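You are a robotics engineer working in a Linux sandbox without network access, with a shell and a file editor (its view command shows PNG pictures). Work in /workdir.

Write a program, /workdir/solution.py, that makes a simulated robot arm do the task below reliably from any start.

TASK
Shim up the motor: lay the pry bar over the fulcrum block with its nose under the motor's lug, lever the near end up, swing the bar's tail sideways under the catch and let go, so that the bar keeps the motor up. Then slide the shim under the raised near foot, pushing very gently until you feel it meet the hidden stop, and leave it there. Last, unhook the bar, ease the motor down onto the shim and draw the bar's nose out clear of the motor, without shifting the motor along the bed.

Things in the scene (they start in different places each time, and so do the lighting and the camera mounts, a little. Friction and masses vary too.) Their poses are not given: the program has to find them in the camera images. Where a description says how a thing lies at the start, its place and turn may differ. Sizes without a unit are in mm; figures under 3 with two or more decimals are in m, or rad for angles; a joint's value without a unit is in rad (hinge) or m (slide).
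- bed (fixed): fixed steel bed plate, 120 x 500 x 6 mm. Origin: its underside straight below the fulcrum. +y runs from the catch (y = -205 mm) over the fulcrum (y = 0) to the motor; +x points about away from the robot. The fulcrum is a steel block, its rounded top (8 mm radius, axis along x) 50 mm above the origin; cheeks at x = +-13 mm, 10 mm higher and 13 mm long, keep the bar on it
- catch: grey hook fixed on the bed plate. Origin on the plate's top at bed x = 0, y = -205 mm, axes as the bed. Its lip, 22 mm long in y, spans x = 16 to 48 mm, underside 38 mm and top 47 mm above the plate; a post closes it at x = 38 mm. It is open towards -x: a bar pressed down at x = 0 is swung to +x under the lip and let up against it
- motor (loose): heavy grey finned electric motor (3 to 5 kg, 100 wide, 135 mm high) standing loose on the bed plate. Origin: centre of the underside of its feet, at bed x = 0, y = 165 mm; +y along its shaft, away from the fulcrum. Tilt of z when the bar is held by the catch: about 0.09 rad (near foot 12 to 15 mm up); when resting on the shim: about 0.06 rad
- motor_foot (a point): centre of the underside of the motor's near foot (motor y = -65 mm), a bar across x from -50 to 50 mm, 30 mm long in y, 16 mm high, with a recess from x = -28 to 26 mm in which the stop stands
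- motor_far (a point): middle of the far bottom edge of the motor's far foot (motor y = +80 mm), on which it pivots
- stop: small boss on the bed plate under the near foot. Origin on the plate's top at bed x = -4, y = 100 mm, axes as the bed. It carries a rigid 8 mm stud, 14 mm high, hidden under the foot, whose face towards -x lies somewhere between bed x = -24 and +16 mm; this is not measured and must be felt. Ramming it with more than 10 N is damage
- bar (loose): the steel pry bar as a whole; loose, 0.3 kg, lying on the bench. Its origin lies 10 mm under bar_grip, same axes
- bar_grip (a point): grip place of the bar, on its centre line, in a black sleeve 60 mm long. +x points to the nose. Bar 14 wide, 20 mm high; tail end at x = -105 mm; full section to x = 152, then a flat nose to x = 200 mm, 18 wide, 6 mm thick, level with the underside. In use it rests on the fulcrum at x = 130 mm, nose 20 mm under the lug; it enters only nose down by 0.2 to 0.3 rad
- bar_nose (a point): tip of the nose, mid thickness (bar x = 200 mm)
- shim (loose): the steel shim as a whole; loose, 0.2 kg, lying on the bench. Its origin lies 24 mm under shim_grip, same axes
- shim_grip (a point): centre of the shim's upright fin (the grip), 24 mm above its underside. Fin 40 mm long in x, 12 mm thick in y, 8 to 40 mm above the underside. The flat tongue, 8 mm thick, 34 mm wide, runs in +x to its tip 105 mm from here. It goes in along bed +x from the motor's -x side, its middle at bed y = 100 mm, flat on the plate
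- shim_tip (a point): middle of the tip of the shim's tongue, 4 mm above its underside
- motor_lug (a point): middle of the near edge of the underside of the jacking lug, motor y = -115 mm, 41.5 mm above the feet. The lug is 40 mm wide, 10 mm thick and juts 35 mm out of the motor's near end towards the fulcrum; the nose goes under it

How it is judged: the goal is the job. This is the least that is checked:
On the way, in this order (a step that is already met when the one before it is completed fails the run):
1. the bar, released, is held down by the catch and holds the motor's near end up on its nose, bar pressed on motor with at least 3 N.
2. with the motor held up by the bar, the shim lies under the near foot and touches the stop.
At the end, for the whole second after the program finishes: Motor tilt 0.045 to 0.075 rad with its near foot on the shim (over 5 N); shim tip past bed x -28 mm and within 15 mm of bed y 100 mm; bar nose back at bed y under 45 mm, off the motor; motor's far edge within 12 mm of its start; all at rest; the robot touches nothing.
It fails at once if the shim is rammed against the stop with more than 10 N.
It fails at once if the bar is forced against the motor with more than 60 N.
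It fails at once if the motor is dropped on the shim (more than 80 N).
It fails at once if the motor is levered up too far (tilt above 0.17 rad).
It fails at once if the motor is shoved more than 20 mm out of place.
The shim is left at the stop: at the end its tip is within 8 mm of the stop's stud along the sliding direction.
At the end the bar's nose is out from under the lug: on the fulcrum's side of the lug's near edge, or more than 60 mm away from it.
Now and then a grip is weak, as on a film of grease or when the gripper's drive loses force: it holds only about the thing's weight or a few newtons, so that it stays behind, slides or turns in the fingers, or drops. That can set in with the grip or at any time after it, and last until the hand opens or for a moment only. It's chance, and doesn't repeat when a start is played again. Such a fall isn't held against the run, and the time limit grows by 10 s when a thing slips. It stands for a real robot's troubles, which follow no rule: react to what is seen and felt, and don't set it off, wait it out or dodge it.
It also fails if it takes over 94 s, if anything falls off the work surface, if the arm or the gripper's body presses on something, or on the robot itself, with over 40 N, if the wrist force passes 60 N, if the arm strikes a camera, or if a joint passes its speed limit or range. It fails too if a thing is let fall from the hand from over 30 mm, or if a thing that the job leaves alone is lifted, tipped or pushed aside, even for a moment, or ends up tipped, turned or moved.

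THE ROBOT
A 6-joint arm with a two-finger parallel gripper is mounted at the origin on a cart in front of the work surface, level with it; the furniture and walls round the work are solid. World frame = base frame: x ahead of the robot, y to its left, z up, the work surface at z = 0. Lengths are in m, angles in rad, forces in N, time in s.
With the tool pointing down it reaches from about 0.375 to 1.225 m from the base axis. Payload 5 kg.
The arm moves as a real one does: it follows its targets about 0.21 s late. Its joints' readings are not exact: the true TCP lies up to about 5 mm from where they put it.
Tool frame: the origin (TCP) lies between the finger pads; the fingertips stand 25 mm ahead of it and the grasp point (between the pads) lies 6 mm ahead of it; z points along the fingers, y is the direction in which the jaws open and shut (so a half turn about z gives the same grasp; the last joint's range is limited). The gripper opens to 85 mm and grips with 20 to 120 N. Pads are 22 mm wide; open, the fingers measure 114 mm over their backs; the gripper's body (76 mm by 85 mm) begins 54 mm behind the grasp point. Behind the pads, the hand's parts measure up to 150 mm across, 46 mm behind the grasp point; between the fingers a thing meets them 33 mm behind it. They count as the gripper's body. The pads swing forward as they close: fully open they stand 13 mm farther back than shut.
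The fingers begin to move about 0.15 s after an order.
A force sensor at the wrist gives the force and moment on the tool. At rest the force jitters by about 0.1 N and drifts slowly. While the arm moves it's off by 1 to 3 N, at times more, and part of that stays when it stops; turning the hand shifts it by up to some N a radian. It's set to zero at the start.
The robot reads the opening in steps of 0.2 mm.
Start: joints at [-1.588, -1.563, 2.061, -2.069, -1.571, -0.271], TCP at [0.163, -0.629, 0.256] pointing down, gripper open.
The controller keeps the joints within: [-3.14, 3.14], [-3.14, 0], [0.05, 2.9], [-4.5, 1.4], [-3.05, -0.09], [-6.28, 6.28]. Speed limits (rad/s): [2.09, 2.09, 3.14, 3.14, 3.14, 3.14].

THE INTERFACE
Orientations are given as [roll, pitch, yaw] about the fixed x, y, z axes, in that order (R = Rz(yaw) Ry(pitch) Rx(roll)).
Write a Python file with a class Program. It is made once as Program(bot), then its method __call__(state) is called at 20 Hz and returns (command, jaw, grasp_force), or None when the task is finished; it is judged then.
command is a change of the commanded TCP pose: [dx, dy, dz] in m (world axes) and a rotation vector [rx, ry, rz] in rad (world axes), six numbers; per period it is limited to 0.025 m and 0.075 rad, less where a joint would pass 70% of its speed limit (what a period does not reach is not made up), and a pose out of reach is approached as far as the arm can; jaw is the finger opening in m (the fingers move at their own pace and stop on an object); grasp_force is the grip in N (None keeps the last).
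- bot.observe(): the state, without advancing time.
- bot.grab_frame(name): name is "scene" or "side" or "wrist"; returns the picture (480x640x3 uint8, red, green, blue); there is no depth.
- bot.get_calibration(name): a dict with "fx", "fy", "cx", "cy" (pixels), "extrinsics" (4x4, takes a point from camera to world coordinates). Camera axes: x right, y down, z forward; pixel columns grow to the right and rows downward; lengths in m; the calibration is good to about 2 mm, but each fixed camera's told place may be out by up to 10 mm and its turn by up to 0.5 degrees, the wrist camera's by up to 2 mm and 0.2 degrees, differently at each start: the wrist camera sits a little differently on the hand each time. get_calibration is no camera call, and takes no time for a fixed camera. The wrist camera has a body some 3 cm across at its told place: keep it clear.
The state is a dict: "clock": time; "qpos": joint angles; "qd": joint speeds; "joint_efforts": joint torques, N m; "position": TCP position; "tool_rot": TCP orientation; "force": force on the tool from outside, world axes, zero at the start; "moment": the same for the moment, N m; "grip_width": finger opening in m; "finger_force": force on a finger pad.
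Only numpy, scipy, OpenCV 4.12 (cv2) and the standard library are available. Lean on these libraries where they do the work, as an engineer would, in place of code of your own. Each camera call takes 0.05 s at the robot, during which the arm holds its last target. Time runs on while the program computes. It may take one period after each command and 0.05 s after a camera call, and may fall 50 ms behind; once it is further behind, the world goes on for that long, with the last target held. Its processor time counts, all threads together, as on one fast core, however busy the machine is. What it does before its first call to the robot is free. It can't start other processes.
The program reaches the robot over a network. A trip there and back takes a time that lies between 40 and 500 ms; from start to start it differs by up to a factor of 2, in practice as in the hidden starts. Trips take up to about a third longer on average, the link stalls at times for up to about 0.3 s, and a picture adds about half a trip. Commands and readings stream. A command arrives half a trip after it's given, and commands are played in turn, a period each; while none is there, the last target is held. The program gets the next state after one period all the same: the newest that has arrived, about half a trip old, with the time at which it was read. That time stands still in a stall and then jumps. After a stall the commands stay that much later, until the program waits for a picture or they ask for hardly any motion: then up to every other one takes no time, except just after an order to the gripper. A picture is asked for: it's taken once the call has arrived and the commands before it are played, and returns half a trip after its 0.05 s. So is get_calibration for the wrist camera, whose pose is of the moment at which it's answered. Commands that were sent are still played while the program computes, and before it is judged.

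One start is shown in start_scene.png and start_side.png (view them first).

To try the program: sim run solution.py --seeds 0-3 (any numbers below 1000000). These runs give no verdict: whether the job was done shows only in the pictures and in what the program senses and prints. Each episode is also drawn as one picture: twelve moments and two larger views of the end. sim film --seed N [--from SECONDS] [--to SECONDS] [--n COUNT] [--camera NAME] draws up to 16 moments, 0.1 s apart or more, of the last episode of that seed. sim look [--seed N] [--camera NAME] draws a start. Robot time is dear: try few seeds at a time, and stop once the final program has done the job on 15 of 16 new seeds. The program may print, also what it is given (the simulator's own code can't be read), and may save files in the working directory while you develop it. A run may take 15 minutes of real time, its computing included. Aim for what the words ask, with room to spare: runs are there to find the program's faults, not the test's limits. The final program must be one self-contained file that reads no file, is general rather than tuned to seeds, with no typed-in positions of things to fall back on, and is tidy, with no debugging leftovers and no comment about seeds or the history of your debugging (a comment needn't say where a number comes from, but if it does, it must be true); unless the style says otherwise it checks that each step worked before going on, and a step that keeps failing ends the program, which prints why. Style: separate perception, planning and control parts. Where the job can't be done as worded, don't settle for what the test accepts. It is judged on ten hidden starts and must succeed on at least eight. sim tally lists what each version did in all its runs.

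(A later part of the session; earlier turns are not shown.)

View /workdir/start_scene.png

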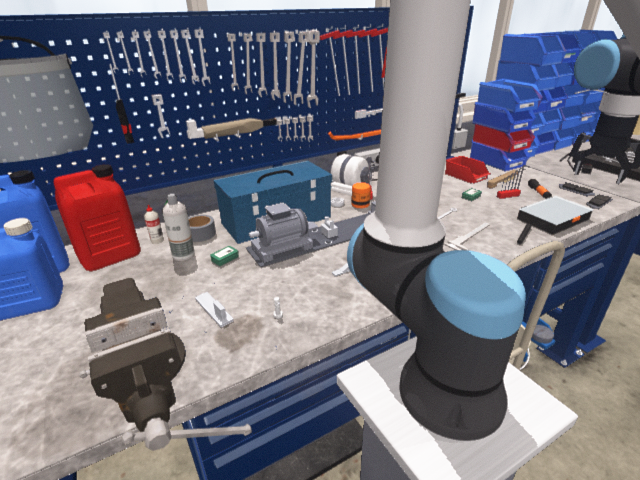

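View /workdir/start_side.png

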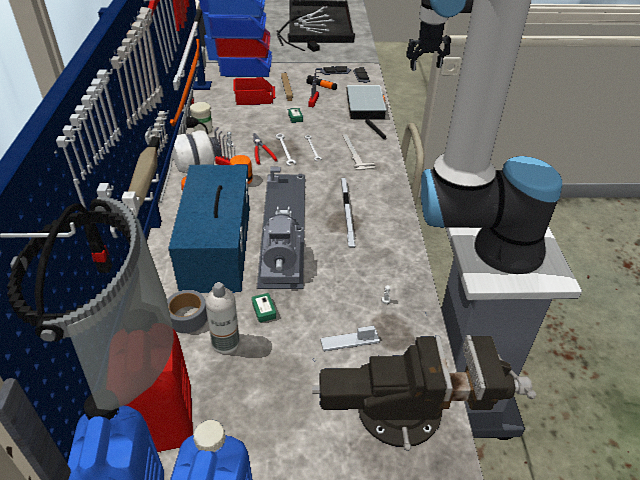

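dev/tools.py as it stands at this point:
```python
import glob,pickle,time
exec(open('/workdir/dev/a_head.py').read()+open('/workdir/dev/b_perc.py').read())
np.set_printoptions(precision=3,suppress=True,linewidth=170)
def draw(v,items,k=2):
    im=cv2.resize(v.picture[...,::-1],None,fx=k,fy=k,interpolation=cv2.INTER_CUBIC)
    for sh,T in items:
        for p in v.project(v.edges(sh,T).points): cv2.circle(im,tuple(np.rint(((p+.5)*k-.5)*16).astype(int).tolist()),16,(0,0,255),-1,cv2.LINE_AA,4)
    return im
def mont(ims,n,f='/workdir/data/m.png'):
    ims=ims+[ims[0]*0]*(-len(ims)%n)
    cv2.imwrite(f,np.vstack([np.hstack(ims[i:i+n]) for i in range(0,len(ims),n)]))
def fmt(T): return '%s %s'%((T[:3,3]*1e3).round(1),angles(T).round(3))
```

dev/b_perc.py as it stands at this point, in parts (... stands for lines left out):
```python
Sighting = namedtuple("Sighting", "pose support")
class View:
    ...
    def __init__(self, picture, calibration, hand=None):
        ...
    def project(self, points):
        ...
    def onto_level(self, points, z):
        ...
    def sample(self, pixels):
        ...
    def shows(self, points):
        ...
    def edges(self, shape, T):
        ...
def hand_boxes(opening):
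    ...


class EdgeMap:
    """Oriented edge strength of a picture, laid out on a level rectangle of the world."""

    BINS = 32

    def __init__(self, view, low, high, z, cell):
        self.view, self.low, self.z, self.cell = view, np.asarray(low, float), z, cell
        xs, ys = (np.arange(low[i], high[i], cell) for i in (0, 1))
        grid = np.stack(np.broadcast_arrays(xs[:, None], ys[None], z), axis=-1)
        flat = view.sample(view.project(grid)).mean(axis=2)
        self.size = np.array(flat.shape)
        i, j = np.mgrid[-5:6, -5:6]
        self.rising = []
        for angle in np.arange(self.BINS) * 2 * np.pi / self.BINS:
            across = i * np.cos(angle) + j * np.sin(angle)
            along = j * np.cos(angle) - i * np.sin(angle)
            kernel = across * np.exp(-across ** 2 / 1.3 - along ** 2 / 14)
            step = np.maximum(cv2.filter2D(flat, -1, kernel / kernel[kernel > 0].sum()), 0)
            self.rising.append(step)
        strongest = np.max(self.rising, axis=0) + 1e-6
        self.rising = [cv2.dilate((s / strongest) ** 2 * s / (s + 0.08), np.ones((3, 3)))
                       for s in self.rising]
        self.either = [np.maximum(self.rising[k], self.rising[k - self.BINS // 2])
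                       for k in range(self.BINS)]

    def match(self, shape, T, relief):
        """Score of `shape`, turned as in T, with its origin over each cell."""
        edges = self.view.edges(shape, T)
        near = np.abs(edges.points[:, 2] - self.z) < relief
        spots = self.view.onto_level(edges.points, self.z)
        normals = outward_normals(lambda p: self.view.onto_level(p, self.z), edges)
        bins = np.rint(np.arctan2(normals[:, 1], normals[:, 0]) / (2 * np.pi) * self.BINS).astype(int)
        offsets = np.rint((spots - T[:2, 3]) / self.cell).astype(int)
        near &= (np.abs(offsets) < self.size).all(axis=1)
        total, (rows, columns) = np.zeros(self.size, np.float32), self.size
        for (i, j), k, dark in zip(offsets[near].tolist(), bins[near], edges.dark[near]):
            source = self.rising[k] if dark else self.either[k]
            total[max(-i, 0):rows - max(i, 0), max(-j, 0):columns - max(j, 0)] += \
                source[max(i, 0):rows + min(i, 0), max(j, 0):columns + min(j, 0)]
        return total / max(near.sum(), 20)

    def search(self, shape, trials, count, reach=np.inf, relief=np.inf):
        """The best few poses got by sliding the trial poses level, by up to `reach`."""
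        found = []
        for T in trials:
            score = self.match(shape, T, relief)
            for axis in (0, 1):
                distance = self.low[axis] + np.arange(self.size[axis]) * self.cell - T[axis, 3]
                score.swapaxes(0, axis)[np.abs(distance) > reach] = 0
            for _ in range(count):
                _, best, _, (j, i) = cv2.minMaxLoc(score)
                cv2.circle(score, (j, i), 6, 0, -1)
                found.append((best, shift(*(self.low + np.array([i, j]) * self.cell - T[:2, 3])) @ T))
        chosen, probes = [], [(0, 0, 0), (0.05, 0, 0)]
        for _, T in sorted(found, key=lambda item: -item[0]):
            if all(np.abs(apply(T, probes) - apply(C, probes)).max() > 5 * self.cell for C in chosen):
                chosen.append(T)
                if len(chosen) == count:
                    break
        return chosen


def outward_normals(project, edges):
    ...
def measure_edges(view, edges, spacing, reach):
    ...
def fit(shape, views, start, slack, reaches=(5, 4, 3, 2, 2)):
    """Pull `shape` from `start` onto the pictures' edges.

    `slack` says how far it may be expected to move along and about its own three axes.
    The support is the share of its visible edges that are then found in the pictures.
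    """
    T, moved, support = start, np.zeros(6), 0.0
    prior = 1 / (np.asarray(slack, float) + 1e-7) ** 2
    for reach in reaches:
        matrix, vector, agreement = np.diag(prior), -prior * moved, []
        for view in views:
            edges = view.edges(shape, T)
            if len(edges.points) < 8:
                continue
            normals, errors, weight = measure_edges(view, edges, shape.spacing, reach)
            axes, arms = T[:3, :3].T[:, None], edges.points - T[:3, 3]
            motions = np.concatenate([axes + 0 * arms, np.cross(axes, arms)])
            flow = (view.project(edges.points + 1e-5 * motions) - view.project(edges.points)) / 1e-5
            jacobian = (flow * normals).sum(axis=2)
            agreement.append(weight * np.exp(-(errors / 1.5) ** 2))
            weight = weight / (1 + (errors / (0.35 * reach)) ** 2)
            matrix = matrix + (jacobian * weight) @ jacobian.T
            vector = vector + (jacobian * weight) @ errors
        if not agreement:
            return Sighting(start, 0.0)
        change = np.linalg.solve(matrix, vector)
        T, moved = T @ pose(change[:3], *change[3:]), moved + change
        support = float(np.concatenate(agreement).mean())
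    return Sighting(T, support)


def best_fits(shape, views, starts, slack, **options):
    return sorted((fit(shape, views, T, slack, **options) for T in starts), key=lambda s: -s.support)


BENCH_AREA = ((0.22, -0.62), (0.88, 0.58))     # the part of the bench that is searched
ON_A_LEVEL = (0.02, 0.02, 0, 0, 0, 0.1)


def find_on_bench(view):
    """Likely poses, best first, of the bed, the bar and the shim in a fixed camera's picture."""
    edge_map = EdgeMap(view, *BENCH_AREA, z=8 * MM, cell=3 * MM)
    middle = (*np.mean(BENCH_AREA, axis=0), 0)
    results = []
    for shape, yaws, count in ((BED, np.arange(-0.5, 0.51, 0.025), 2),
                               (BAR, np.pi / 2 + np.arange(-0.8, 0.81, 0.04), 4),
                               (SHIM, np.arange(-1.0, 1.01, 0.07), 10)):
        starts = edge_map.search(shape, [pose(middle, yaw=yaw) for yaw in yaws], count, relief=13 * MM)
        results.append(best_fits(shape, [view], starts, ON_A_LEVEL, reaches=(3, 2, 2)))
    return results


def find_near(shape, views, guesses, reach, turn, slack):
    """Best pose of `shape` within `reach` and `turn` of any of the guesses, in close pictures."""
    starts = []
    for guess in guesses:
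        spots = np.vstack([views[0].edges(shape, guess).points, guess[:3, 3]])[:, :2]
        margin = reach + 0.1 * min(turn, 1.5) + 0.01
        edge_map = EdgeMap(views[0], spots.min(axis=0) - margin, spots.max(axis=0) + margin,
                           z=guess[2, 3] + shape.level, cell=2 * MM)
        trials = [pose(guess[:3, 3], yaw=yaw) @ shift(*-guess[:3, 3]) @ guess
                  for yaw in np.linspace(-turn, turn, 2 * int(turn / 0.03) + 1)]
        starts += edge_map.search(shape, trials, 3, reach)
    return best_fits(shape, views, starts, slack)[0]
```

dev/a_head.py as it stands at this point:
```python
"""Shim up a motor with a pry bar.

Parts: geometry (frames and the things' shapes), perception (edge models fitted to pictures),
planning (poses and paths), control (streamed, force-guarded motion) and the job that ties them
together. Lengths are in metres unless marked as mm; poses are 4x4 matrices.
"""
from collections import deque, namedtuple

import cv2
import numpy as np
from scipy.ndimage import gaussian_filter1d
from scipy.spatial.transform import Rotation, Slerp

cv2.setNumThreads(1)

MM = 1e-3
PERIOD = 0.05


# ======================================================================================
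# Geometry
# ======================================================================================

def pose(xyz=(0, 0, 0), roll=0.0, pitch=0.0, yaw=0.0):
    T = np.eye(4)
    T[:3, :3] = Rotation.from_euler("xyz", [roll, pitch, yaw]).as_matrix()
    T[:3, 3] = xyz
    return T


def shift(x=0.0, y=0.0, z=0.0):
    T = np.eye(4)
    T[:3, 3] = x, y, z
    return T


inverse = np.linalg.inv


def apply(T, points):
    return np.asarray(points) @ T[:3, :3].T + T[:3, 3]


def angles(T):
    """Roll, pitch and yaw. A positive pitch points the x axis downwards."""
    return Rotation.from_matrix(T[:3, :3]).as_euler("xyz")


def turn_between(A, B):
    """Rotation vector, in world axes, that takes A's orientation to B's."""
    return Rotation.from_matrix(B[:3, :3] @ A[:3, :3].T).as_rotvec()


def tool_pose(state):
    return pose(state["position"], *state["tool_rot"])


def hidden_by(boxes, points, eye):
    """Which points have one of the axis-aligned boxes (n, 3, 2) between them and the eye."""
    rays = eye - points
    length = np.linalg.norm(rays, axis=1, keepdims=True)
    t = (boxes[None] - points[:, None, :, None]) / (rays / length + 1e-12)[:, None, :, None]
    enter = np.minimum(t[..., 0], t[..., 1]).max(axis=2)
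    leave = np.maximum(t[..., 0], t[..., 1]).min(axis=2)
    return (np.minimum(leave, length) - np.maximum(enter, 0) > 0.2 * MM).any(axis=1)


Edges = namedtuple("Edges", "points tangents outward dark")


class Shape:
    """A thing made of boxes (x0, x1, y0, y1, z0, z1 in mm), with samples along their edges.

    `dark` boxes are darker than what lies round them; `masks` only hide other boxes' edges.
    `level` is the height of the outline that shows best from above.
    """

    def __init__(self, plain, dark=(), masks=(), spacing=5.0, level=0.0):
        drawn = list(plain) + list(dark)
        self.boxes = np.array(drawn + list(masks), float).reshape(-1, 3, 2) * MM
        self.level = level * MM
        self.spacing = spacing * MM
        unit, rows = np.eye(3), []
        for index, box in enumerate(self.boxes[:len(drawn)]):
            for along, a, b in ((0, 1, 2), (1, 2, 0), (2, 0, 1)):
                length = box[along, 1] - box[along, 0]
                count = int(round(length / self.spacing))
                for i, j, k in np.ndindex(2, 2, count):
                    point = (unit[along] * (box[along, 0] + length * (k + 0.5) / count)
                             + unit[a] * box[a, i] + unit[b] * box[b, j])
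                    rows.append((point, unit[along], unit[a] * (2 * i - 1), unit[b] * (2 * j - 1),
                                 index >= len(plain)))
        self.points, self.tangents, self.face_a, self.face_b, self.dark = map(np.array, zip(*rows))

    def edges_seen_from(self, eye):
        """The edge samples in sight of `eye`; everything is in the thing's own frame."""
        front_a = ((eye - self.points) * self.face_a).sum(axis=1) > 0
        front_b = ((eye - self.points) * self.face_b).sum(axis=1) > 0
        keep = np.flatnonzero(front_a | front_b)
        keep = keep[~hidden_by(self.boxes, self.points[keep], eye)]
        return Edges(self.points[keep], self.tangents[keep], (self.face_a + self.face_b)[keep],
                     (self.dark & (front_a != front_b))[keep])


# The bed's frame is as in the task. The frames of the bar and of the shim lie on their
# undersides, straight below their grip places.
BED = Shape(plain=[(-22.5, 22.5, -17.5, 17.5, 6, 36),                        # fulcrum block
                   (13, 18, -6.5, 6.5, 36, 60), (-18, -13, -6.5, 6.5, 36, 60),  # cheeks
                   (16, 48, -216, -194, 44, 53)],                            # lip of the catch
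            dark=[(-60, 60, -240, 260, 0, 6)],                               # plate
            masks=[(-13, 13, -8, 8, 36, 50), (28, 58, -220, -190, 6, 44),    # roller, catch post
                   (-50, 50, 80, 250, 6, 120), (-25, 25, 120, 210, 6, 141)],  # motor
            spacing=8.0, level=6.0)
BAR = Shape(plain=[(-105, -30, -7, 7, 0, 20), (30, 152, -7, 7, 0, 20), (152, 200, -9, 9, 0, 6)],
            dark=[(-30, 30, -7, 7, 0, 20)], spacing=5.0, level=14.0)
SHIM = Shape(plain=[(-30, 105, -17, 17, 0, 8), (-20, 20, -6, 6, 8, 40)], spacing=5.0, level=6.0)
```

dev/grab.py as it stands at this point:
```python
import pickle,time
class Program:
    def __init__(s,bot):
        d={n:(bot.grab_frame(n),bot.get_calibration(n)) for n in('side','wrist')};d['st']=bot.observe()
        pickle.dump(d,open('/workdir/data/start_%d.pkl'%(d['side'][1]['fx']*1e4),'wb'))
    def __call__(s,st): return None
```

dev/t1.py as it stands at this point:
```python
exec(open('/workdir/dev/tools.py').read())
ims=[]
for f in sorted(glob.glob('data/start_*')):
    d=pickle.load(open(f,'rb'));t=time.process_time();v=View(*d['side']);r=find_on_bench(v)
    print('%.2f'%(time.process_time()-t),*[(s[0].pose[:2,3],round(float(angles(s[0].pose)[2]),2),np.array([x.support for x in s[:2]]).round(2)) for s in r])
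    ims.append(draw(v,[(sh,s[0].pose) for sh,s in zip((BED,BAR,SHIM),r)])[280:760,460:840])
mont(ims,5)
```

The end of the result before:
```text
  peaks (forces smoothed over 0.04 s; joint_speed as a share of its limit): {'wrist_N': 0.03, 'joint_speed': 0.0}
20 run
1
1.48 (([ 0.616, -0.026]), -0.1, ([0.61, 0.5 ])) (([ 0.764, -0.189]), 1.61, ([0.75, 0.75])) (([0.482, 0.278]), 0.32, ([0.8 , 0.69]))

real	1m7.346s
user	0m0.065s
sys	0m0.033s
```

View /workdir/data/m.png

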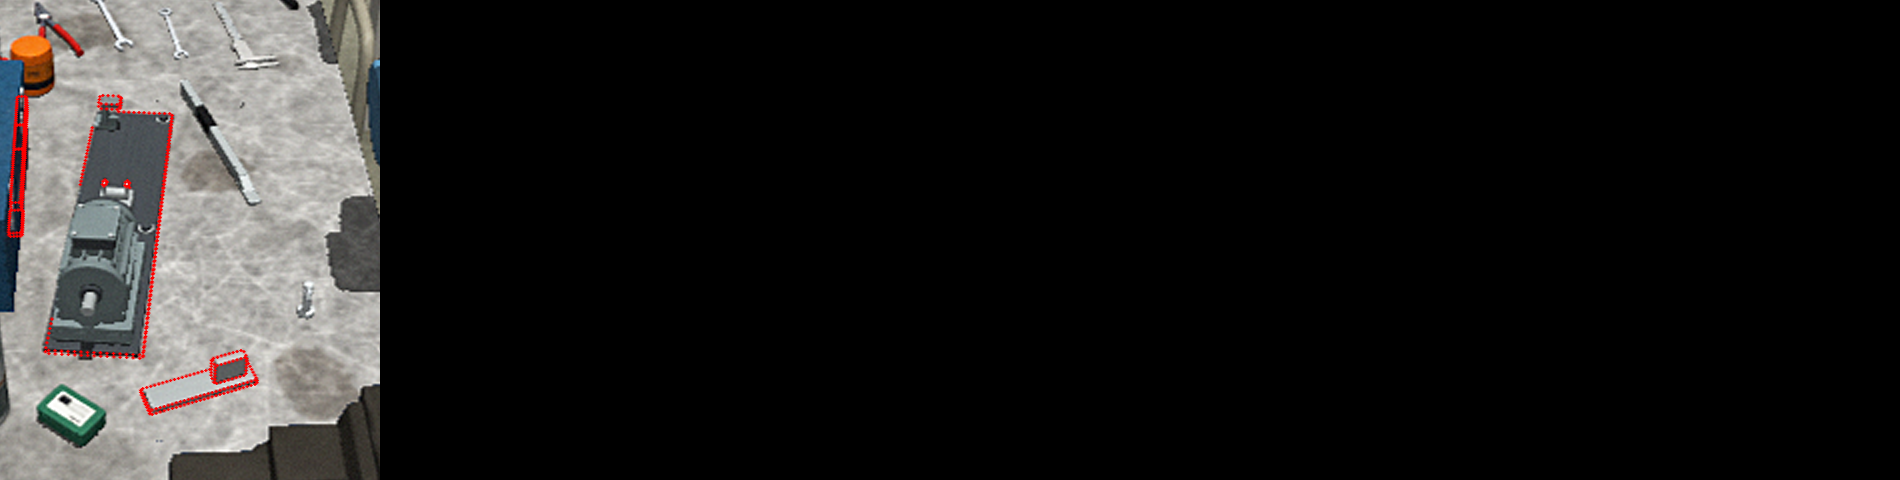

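```bash
cd /workdir; rm data/start_*; sed -i "s/(d\['side'\]\[1\]\['fx'\]\*1e4)/(d['side'][1]['extrinsics'][0][3]*1e7)/" dev/grab.py; sim run dev/grab.py --seeds 0-19 | tail -1
python3 - <<'E'
s=open('dev/b_perc.py').read()
s=s.replace('''        flat = view.sample(view.project(grid)).mean(axis=2)
''','''        red, green, blue = cv2.split(view.sample(view.project(grid)))
        flat = (red + green + blue) / 3
        tint = cv2.blur(np.abs(red - green) + np.abs(blue - green), (3, 3))
        greyish = np.clip(2 - tint / 0.3, 0, 1)
''')
s=s.replace('''        self.rising = []
        for angle in np.arange(self.BINS) * 2''','''        steps = []
        for angle in np.arange(self.BINS // 2) * 2''')
a=s.index("            step = np.maximum(cv2.filter2D");b=s.index("    def match")
s=s[:a]+'''            steps.append(cv2.filter2D(flat, -1, kernel / kernel[kernel > 0].sum()))
        strongest = np.max(np.abs(steps), axis=0) + 1e-6
        signed = [greyish * (s / strongest) ** 2 * s / (np.abs(s) + 0.08) for s in steps]
        self.rising = [cv2.dilate(np.maximum(sign * s, 0), np.ones((3, 3)))
                       for sign in (1, -1) for s in signed]
        self.either = 2 * [np.maximum(a, b) for a, b in zip(self.rising, self.rising[len(steps):])]

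'''+s[b:]
s=s.replace('''    return Sighting(T, support)
''','''    return Sighting(T, support * tone_match(shape, views[0], T))


def tone_match(shape, view, T):
    """From 0 to 1: are the tops of the shape's plain boxes even grey, and its dark ones darker?"""
    points = apply(T, shape.tops)
    shown = view.shows(points)
    tones = view.sample(view.project(points)[None])[0]
    plain, dark = tones[shown & ~shape.top_is_dark], tones[shown & shape.top_is_dark]
    if len(plain) < 3:
        return 0.0
    match = np.mean(np.ptp(plain, axis=1) < 0.25)
    if shape.contrast and len(dark):
        match *= np.clip((np.percentile(plain, 30) - np.percentile(dark, 70)) / shape.contrast, 0, 1)
    return float(match)
''')
s=s.replace("((0.22, -0.62), (0.88, 0.58))","((0.25, -0.56), (0.82, 0.52))")
open('dev/b_perc.py','w').write(s)
s=open('dev/a_head.py').read()
s=s.replace("spacing=5.0, level=0.0):","spacing=5.0, level=0.0, contrast=0.0):").replace('''        unit, rows =''','''        self.contrast = contrast
        self.tops = MM * np.array([(x0 + (x1 - x0) * share, (y0 + y1) / 2, z1)
                                   for x0, x1, y0, y1, _, z1 in drawn
                                   for share in np.linspace(0.1, 0.9, 8)])
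        self.top_is_dark = np.arange(len(self.tops)) >= 8 * len(plain)
        unit, rows =''').replace("level=14.0)","level=14.0, contrast=0.6)").replace("shows best from above.","shows best from above. `contrast` is the least\n    step in log brightness from the dark boxes to the plain ones.")
open('dev/a_head.py','w').write(s)
E
python3 dev/t1.py | sed 's/array//g'; python3 -m cProfile -s tottime dev/t1.py | grep -A12 tottime
```

View /workdir/data/m.png

```text
20 run
1.49 (([ 0.613, -0.151]), 0.02, ([0.89, 0.82])) (([ 0.56 , -0.135]), 1.54, ([0.05, 0.  ])) (([0.507, 0.296]), 0.23, ([0.83, 0.6 ]))
1.43 (([ 0.6  , -0.133]), -0.14, ([0.88, 0.72])) (([ 0.459, -0.179]), 1.8, ([0.85, 0.  ])) (([0.604, 0.107]), -0.08, ([0.65, 0.56]))
1.44 (([ 0.621, -0.061]), -0.07, ([0.93, 0.78])) (([ 0.508, -0.182]), 1.61, ([0.75, 0.  ])) (([0.445, 0.247]), -0.08, ([0.8 , 0.74]))
1.26 (([ 0.575, -0.13 ]), -0.04, ([0.94, 0.8 ])) (([ 0.425, -0.245]), 1.45, ([0.82, 0.  ])) (([0.448, 0.249]), 0.28, ([0.84, 0.68]))
1.38 (([ 0.601, -0.082]), -0.11, ([0.75, 0.59])) (([ 0.553, -0.025]), 1.46, ([0., 0.])) (([0.459, 0.356]), 0.22, ([0.83, 0.73]))
1.50 (([ 0.616, -0.136]), -0.11, ([0.89, 0.66])) (([ 0.463, -0.172]), 1.68, ([0.7, 0. ])) (([0.517, 0.287]), 0.37, ([0.81, 0.68]))
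1.41 (([ 0.622, -0.172]), -0.13, ([0.83, 0.72])) (([ 0.462, -0.222]), 1.3, ([0.75, 0.02])) (([0.468, 0.264]), -0.13, ([0.66, 0.5 ]))
1.56 (([ 0.591, -0.108]), -0.04, ([0.9 , 0.76])) (([ 0.442, -0.223]), 1.64, ([0.78, 0.  ])) (([0.505, 0.241]), 0.03, ([0.79, 0.63]))
1.50 (([ 0.614, -0.044]), -0.12, ([0.79, 0.61])) (([ 0.48, -0.23]), 1.87, ([0.82, 0.  ])) (([0.481, 0.277]), 0.32, ([0.81, 0.69]))
1.40 (([ 0.621, -0.117]), -0.1, ([0.91, 0.78])) (([ 0.488, -0.172]), 1.66, ([0.6, 0. ])) (([0.413, 0.307]), 0.23, ([0.81, 0.55]))
1.38 (([ 0.614, -0.034]), 0.08, ([0.52, 0.45])) (([ 0.398, -0.208]), 1.49, ([0.78, 0.75])) (([0.511, 0.298]), -0.25, ([0.84, 0.62]))
1.34 (([ 0.625, -0.069]), 0.08, ([0.8 , 0.63])) (([ 0.428, -0.228]), 1.5, ([0.77, 0.  ])) (([0.433, 0.312]), 0.62, ([0.79, 0.67]))
1.35 (([ 0.615, -0.071]), -0.08, ([0.93, 0.79])) (([ 0.451, -0.199]), 1.27, ([0.82, 0.  ])) (([0.506, 0.275]), 0.05, ([0.83, 0.75]))
1.39 (([ 0.615, -0.116]), -0.11, ([0.84, 0.71])) (([ 0.467, -0.18 ]), 1.63, ([0.78, 0.14])) (([0.611, 0.123]), -0.12, ([0.68, 0.65]))
1.48 (([ 0.577, -0.107]), -0.06, ([0.9 , 0.74])) (([ 0.455, -0.302]), 1.65, ([0.68, 0.06])) (([0.428, 0.245]), 0.31, ([0.81, 0.75]))
1.44 (([ 0.612, -0.067]), -0.07, ([0.95, 0.8 ])) (([ 0.458, -0.189]), 1.64, ([0.79, 0.  ])) (([0.501, 0.246]), 0.3, ([0.83, 0.69]))
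1.44 (([ 0.595, -0.076]), 0.08, ([0.91, 0.8 ])) (([ 0.46 , -0.249]), 1.67, ([0.8 , 0.49])) (([0.415, 0.248]), 0.39, ([0.7 , 0.64]))
1.50 (([ 0.594, -0.093]), -0.13, ([0.92, 0.8 ])) (([ 0.446, -0.233]), 1.69, ([0.72, 0.38])) (([0.454, 0.339]), -0.36, ([0.84, 0.73]))
1.53 (([ 0.643, -0.1  ]), 0.1, ([0.83, 0.71])) (([ 0.69 , -0.042]), 1.66, ([0., 0.])) (([0.504, 0.344]), -0.09, ([0.8, 0.6]))
1.53 (([ 0.616, -0.179]), -0.04, ([0.9, 0.8])) (([ 0.487, -0.279]), 1.53, ([0.83, 0.  ])) (([0.506, 0.296]), 0.21, ([0.87, 0.72]))
   ncalls  tottime  percall  cumtime  percall filename:lineno(function)
     2220   21.028    0.009   24.341    0.011 <string>:213(match)
    43186    0.964    0.000    0.964    0.000 {method 'reduce' of 'numpy.ufunc' objects}
    10720    0.943    0.000    0.943    0.000 {minMaxLoc}
  2532697    0.653    0.000    0.655    0.000 {built-in method builtins.max}
     3240    0.621    0.000    1.280    0.000 <string>:58(hidden_by)
       20    0.501    0.025    0.917    0.046 <string>:191(__init__)
      960    0.440    0.000    1.149    0.001 <string>:259(measure_edges)
       60    0.437    0.007   26.012    0.434 <string>:229(search)
    10680    0.386    0.000    0.386    0.000 <string>:145(project)
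     3240    0.303    0.000    1.746    0.001 <string>:101(edges_seen_from)
     5140    0.236    0.000    0.236    0.000 {remap}
      320    0.235    0.001    0.235    0.001 {filter2D}
```

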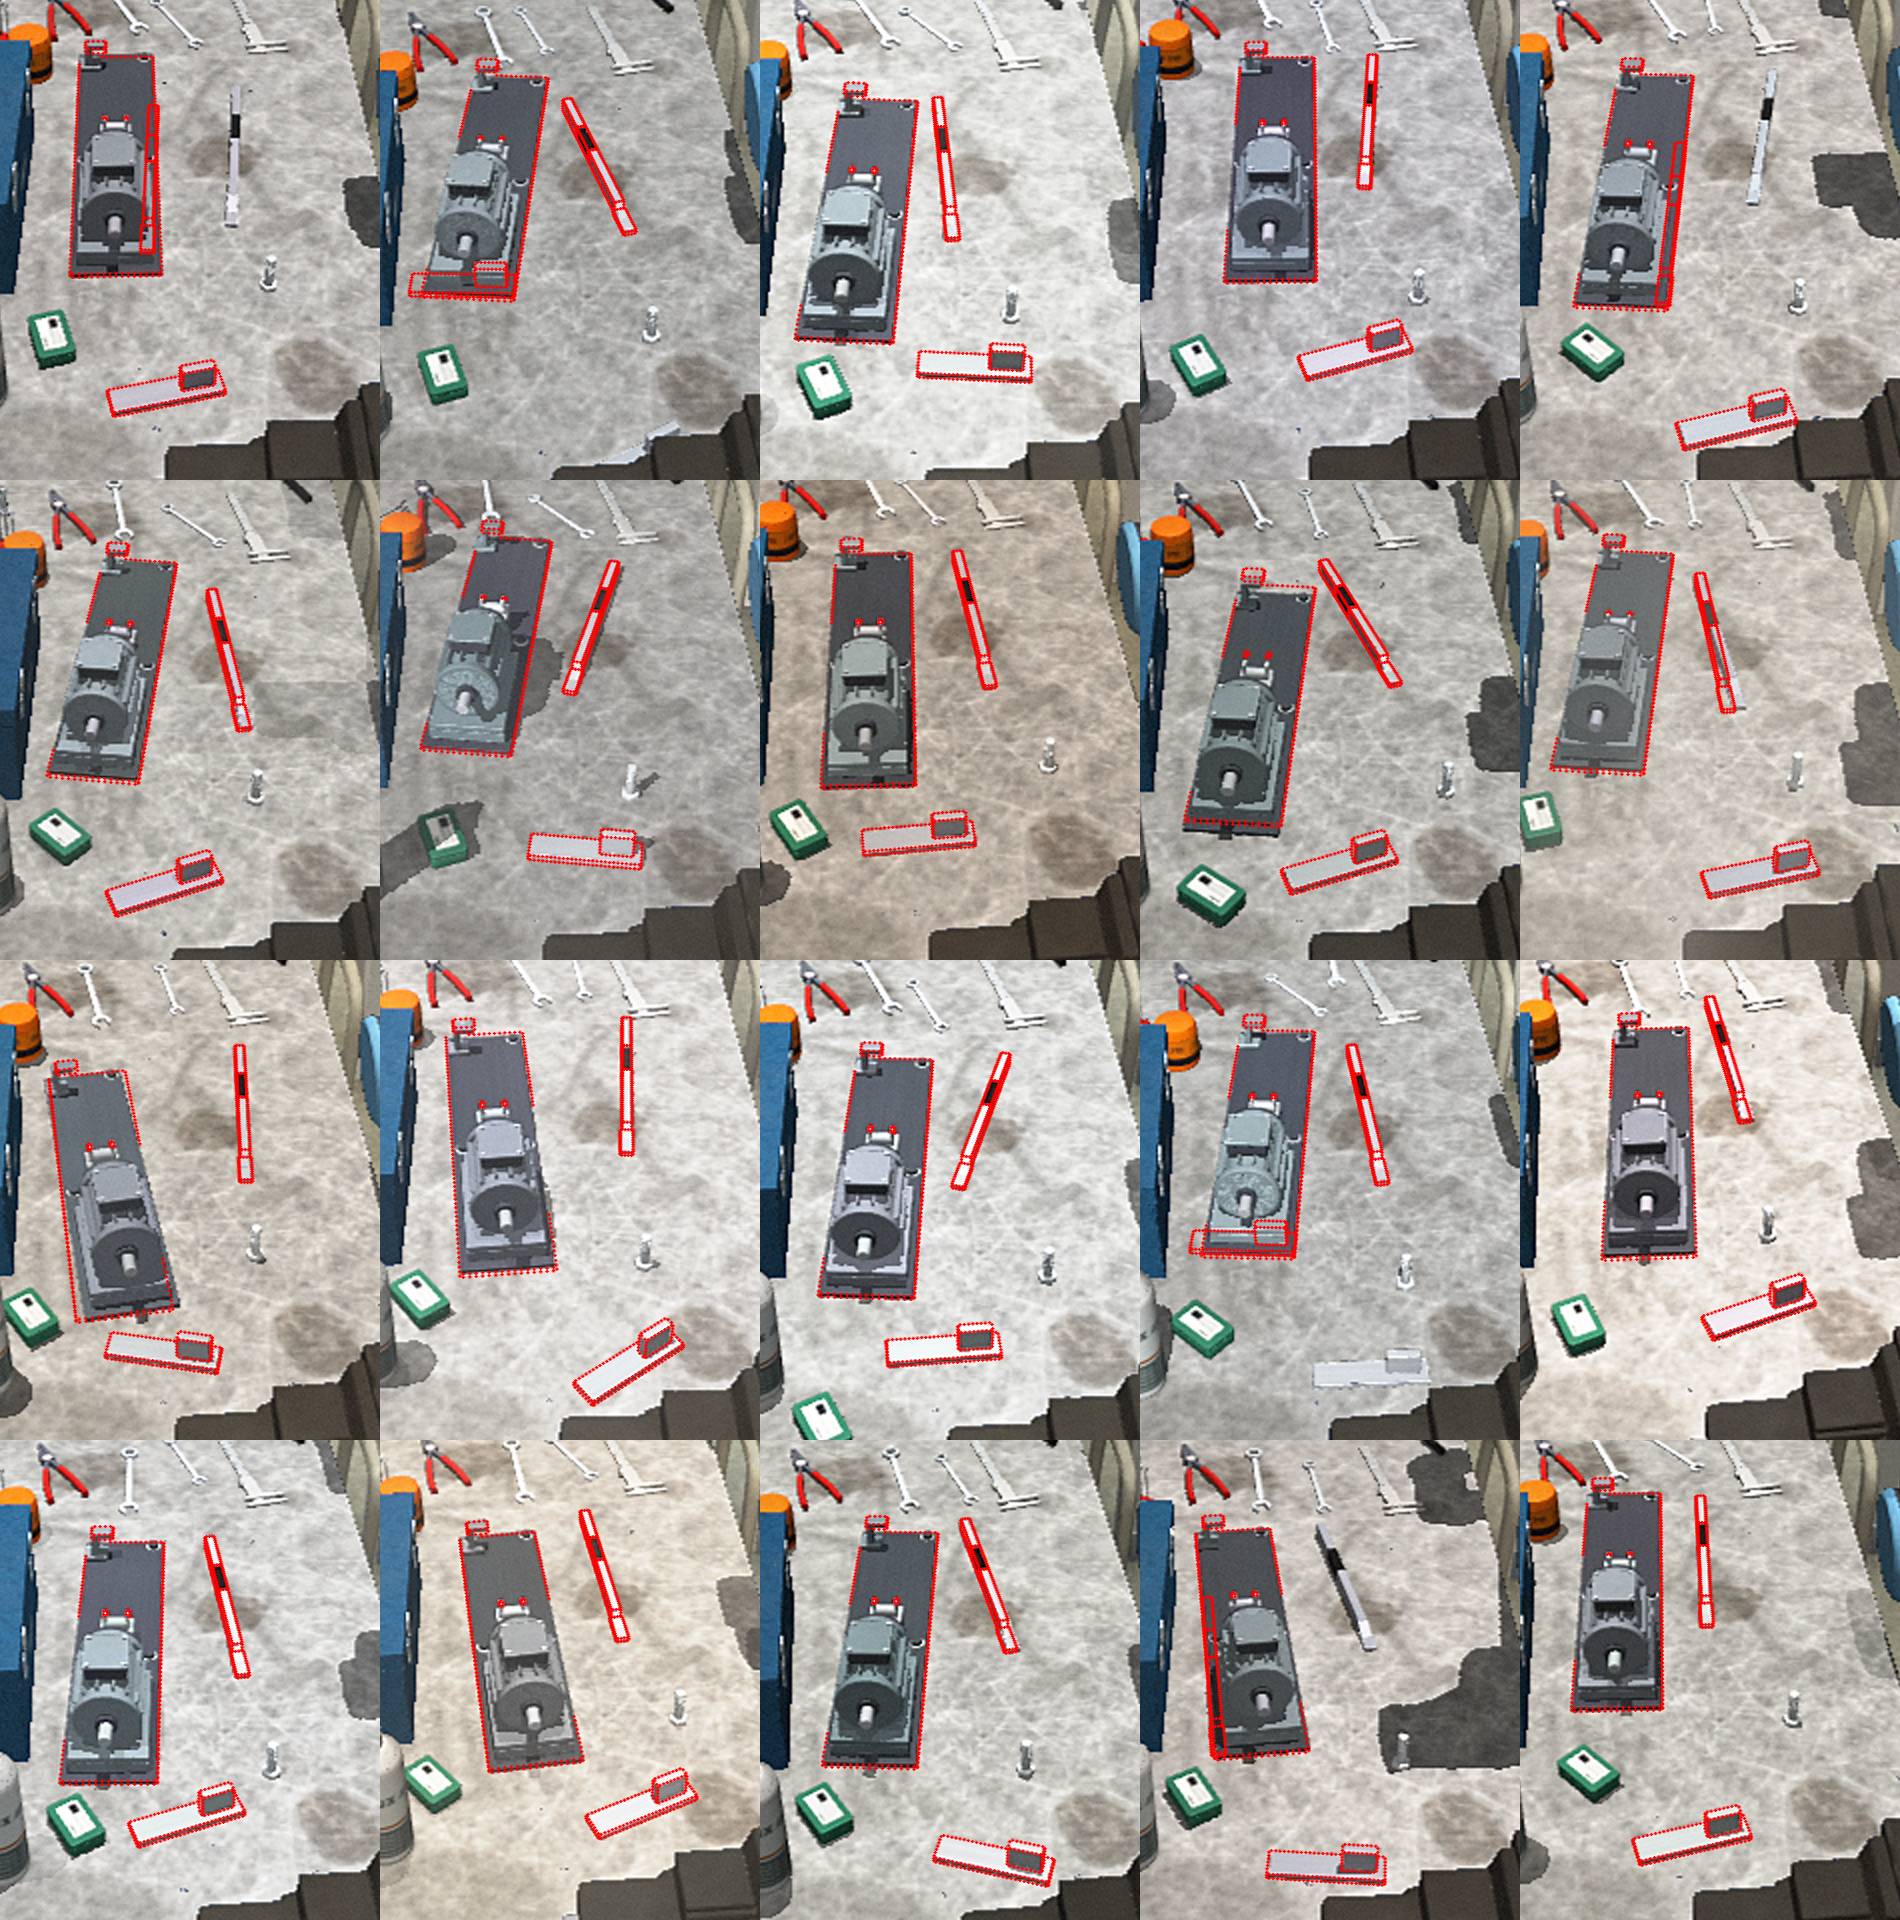

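```bash
cd /workdir; rm data/start_*; sed -i "s/('side','wrist')/('side','scene','wrist')/" dev/grab.py; sim run dev/grab.py --seeds 0-29 | tail -1
python3 - <<'E'
s=open('dev/b_perc.py').read()
s=s.replace("def __init__(self, view, low, high, z, cell):","def __init__(self, view, low, high, z, cell, ignore=None):")
s=s.replace('''world."""

    BINS''','''world.

    `ignore` is a (shape, pose) whose part of the picture is left out.
    """

    BINS''')
s=s.replace('''        self.size = np.array(flat.shape)
''','''        if ignore is not None:
            shape, T = ignore
            corners = view.onto_level(apply(T, shape.corners), z)
            hull = cv2.convexHull(np.rint((corners - low) / cell).astype(np.int32)[:, ::-1].copy())
            cv2.fillConvexPoly(greyish, hull, 0)
            cv2.polylines(greyish, [hull], True, 0, 5)
        self.size = np.array(flat.shape)
''')
s=s.replace('''cv2.dilate(np.maximum(sign * s, 0), np.ones((3, 3)))
''','''cv2.dilate(np.maximum(sign * 64 * s, 0).astype(np.uint16), np.ones((3, 3))).ravel()
''')
a=s.index("        near &= (np.abs(offs");b=s.index("    def search")
s=s[:a]+'''        near &= (np.abs(offsets) < self.size).all(axis=1)
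        cells = int(self.size.prod())
        total = np.zeros(cells, np.uint16)
        for n, k, dark in zip((offsets[near] @ [self.size[1], 1]).tolist(), bins[near], edges.dark[near]):
            source = self.rising[k] if dark else self.either[k]
            total[max(-n, 0):cells - max(n, 0)] += source[max(n, 0):cells + min(n, 0)]
        return total.reshape(self.size).astype(np.float32) / max(int(near.sum()), 20)

'''+s[b:]
a=s.index("def find_on_bench");b=s.index("def find_near")
s=s[:a]+'''def find_on_bench(shape, views, yaws, count, ignore=None):
    """Likely poses, best first, of a thing lying on the bench, from fixed cameras' pictures."""
    found = []
    for view in views:
        edge_map = EdgeMap(view, *BENCH_AREA, z=shape.level, cell=3 * MM, ignore=ignore)
        trials = [pose((*np.mean(BENCH_AREA, axis=0), 0), yaw=yaw) for yaw in yaws]
        starts = edge_map.search(shape, trials, count, relief=15 * MM)
        found += best_fits(shape, [view], starts, ON_A_LEVEL, reaches=(3, 2, 2))
    return sorted(found, key=lambda s: -s.support)


'''+s[b:]
open('dev/b_perc.py','w').write(s)
s=open('dev/a_head.py').read()
s=s.replace('''        self.level =''','''        self.corners = np.array([box[range(3), ends] for box in self.boxes for ends in np.ndindex(2, 2, 2)])
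        self.level =''')
open('dev/a_head.py','w').write(s)
E
cat > dev/t1.py <<'E'
exec(open('/workdir/dev/tools.py').read())
ims=[]
for f in sorted(glob.glob('data/start_*')):
    d=pickle.load(open(f,'rb'));t=time.process_time();v=View(*d['side']);w=View(*d['scene'])
    bed=find_on_bench(BED,[v],np.arange(-.5,.51,.025),3);ig=(BED,bed[0].pose)
    r=[bed,find_on_bench(BAR,[v],np.pi/2+np.arange(-.8,.81,.04),8,ig),find_on_bench(SHIM,[v],np.arange(-1,1.01,.07),8,ig),find_on_bench(SHIM,[w],np.arange(-1,1.01,.07),8,ig)]
    print('%.2f'%(time.process_time()-t),*[(s[0].pose[:2,3],round(float(angles(s[0].pose)[2]),2),np.array([x.support for x in s[:2]]).round(2)) for s in r])
    ims.append(draw(w,[(SHIM,r[3][0].pose)])[380:780,260:760])
mont(ims[:20],4)
E
python3 dev/t1.py | sed 's/array//g;s/[()]//g'
```

View /workdir/data/m.png

```text
30 run
0.75 [ 0.613, -0.152], 0.02, [0.89, 0.79] [ 0.434, -0.185], 1.5, [0.8 , 0.75] [0.508, 0.296], 0.23, [0.82, 0.6 ] [0.507, 0.306], 0.24, [0.76, 0.42]
0.71 [ 0.6  , -0.133], -0.14, [0.88, 0.75] [ 0.459, -0.179], 1.8, [0.85, 0.76] [0.43 , 0.479], 0.04, [0.55, 0.49] [0.416, 0.361], 0.44, [0.61, 0.39]
0.53 [ 0.585, -0.129], -0.05, [0.78, 0.6 ] [ 0.454, -0.234], 1.68, [0.66, 0.6 ] [0.467, 0.28 ], -0.37, [0.82, 0.54] [0.467, 0.26 ], -0.37, [0.66, 0.66]
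0.63 [ 0.566, -0.079], -0.13, [0.91, 0.79] [ 0.404, -0.193], 1.33, [0.79, 0.72] [0.512, 0.327], 0.21, [0.8 , 0.55] [0.497, 0.326], 0.18, [0.69, 0.46]
0.71 [ 0.621, -0.061], -0.07, [0.94, 0.79] [ 0.508, -0.182], 1.61, [0.75, 0.7 ] [0.445, 0.247], -0.08, [0.8 , 0.58] [0.43 , 0.235], 0.01, [0.53, 0.49]
0.65 [ 0.575, -0.13 ], -0.04, [0.94, 0.8 ] [ 0.425, -0.245], 1.45, [0.82, 0.61] [0.448, 0.249], 0.28, [0.84, 0.57] [0.459, 0.246], 0.28, [0.78, 0.37]
0.61 [ 0.601, -0.082], -0.11, [0.75, 0.62] [ 0.406, -0.202], 1.37, [0.76, 0.38] [0.46 , 0.356], 0.22, [0.83, 0.6 ] [0.454, 0.34 ], 0.2, [0.78, 0.41]
0.51 [ 0.627, -0.104], 0.04, [0.9 , 0.72] [ 0.478, -0.245], 1.67, [0.71, 0.66] [0.418, 0.239], -0.14, [0.7 , 0.65] [0.343, 0.405], 0.0, [0.43, 0.42]
0.57 [ 0.616, -0.136], -0.11, [0.89, 0.66] [ 0.463, -0.172], 1.68, [0.7 , 0.01] [0.518, 0.287], 0.37, [0.82, 0.53] [0.512, 0.286], 0.36, [0.77, 0.57]
0.58 [ 0.622, -0.173], -0.13, [0.84, 0.72] [ 0.462, -0.222], 1.3, [0.75, 0.44] [0.468, 0.264], -0.13, [0.66, 0.46] [ 0.29 , -0.171], -0.8, [0.45, 0.41]
0.48 [ 0.591, -0.105], -0.04, [0.86, 0.75] [ 0.442, -0.222], 1.64, [0.78, 0.72] [0.505, 0.241], 0.06, [0.87, 0.58] [0.516, 0.26 ], 0.06, [0.74, 0.45]
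0.65 [ 0.614, -0.044], -0.12, [0.79, 0.61] [ 0.48, -0.23], 1.87, [0.82, 0.68] [0.481, 0.277], 0.32, [0.81, 0.58] [0.454, 0.281], 0.33, [0.81, 0.41]
0.66 [ 0.616, -0.099], -0.1, [0.88, 0.77] [ 0.476, -0.184], 1.66, [0.6 , 0.56] [0.454, 0.226], -0.28, [0.72, 0.48] [0.448, 0.197], 0.05, [0.47, 0.44]
0.52 [ 0.618, -0.076], 0.06, [0.9 , 0.75] [ 0.427, -0.234], 1.54, [0.75, 0.73] [0.445, 0.275], -0.1, [0.58, 0.57] [0.351, 0.414], 0.01, [0.47, 0.42]
0.66 [ 0.621, -0.117], -0.1, [0.91, 0.78] [ 0.488, -0.172], 1.66, [0.61, 0.51] [0.413, 0.307], 0.23, [0.81, 0.49] [0.418, 0.293], 0.23, [0.73, 0.41]
0.71 [ 0.586, -0.153], -0.12, [0.78, 0.75] [ 0.375, -0.232], 1.22, [0.7, 0.5] [0.423, 0.471], 0.01, [0.63, 0.55] [0.489, 0.357], 0.33, [0.72, 0.47]
0.63 [ 0.614, -0.034], 0.08, [0.52, 0.45] [ 0.399, -0.208], 1.49, [0.77, 0.72] [0.511, 0.298], -0.25, [0.84, 0.52] [ 0.382, -0.316], 1.0, [0.48, 0.46]
0.65 [ 0.625, -0.069], 0.08, [0.8 , 0.63] [ 0.428, -0.229], 1.5, [0.77, 0.75] [0.433, 0.312], 0.62, [0.79, 0.51] [0.425, 0.298], 0.61, [0.83, 0.46]
0.71 [ 0.611, -0.129], 0.01, [0.82, 0.73] [ 0.469, -0.257], 1.65, [0.74, 0.54] [0.445, 0.238], -0.29, [0.72, 0.51] [0.44 , 0.234], -0.31, [0.68, 0.5 ]
0.65 [ 0.587, -0.14 ], -0.06, [0.9 , 0.79] [ 0.445, -0.283], 1.52, [0.64, 0.55] [0.423, 0.479], 0.02, [0.55, 0.46] [ 0.413, -0.258], 0.8, [0.43, 0.4 ]
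0.58 [ 0.615, -0.071], -0.08, [0.93, 0.79] [ 0.451, -0.198], 1.27, [0.83, 0.74] [0.506, 0.275], 0.06, [0.86, 0.55] [0.504, 0.271], 0.03, [0.75, 0.44]
0.61 [ 0.615, -0.116], -0.11, [0.84, 0.74] [ 0.467, -0.18 ], 1.63, [0.78, 0.72] [0.466, 0.341], -0.02, [0.65, 0.51] [0.44 , 0.332], -0.01, [0.63, 0.47]
0.62 [ 0.577, -0.107], -0.06, [0.9 , 0.74] [ 0.457, -0.301], 1.65, [0.55, 0.07] [0.428, 0.245], 0.31, [0.81, 0.55] [0.429, 0.244], 0.31, [0.8 , 0.48]
0.61 [ 0.612, -0.067], -0.07, [0.95, 0.8 ] [ 0.458, -0.189], 1.64, [0.79, 0.73] [0.501, 0.246], 0.3, [0.83, 0.54] [0.507, 0.247], 0.28, [0.83, 0.44]
0.55 [ 0.595, -0.076], 0.08, [0.91, 0.8 ] [ 0.46, -0.25], 1.67, [0.82, 0.74] [0.415, 0.248], 0.41, [0.85, 0.5 ] [0.433, 0.261], 0.4, [0.74, 0.46]
0.62 [ 0.605, -0.081], -0.07, [0.87, 0.74] [ 0.469, -0.228], 1.67, [0.82, 0.72] [0.473, 0.319], 0.1, [0.66, 0.47] [0.485, 0.296], 0.09, [0.58, 0.45]
0.67 [ 0.618, -0.103], 0.0, [0.93, 0.77] [ 0.427, -0.226], 1.47, [0.81, 0.73] [0.462, 0.308], 0.37, [0.83, 0.53] [0.449, 0.324], 0.37, [0.78, 0.47]
0.68 [ 0.594, -0.093], -0.13, [0.92, 0.8 ] [ 0.446, -0.221], 1.68, [0.62, 0.6 ] [0.454, 0.339], -0.36, [0.84, 0.55] [ 0.278, -0.068], -0.02, [0.48, 0.47]
0.66 [ 0.643, -0.1  ], 0.1, [0.83, 0.71] [ 0.511, -0.236], 1.77, [0.5, 0. ] [0.504, 0.344], -0.09, [0.79, 0.58] [0.494, 0.352], -0.09, [0.73, 0.55]
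0.53 [ 0.616, -0.179], -0.04, [0.9, 0.8] [ 0.487, -0.279], 1.53, [0.83, 0.81] [0.506, 0.296], 0.21, [0.87, 0.55] [ 0.294, -0.043], -0.03, [0.46, 0.43]
```

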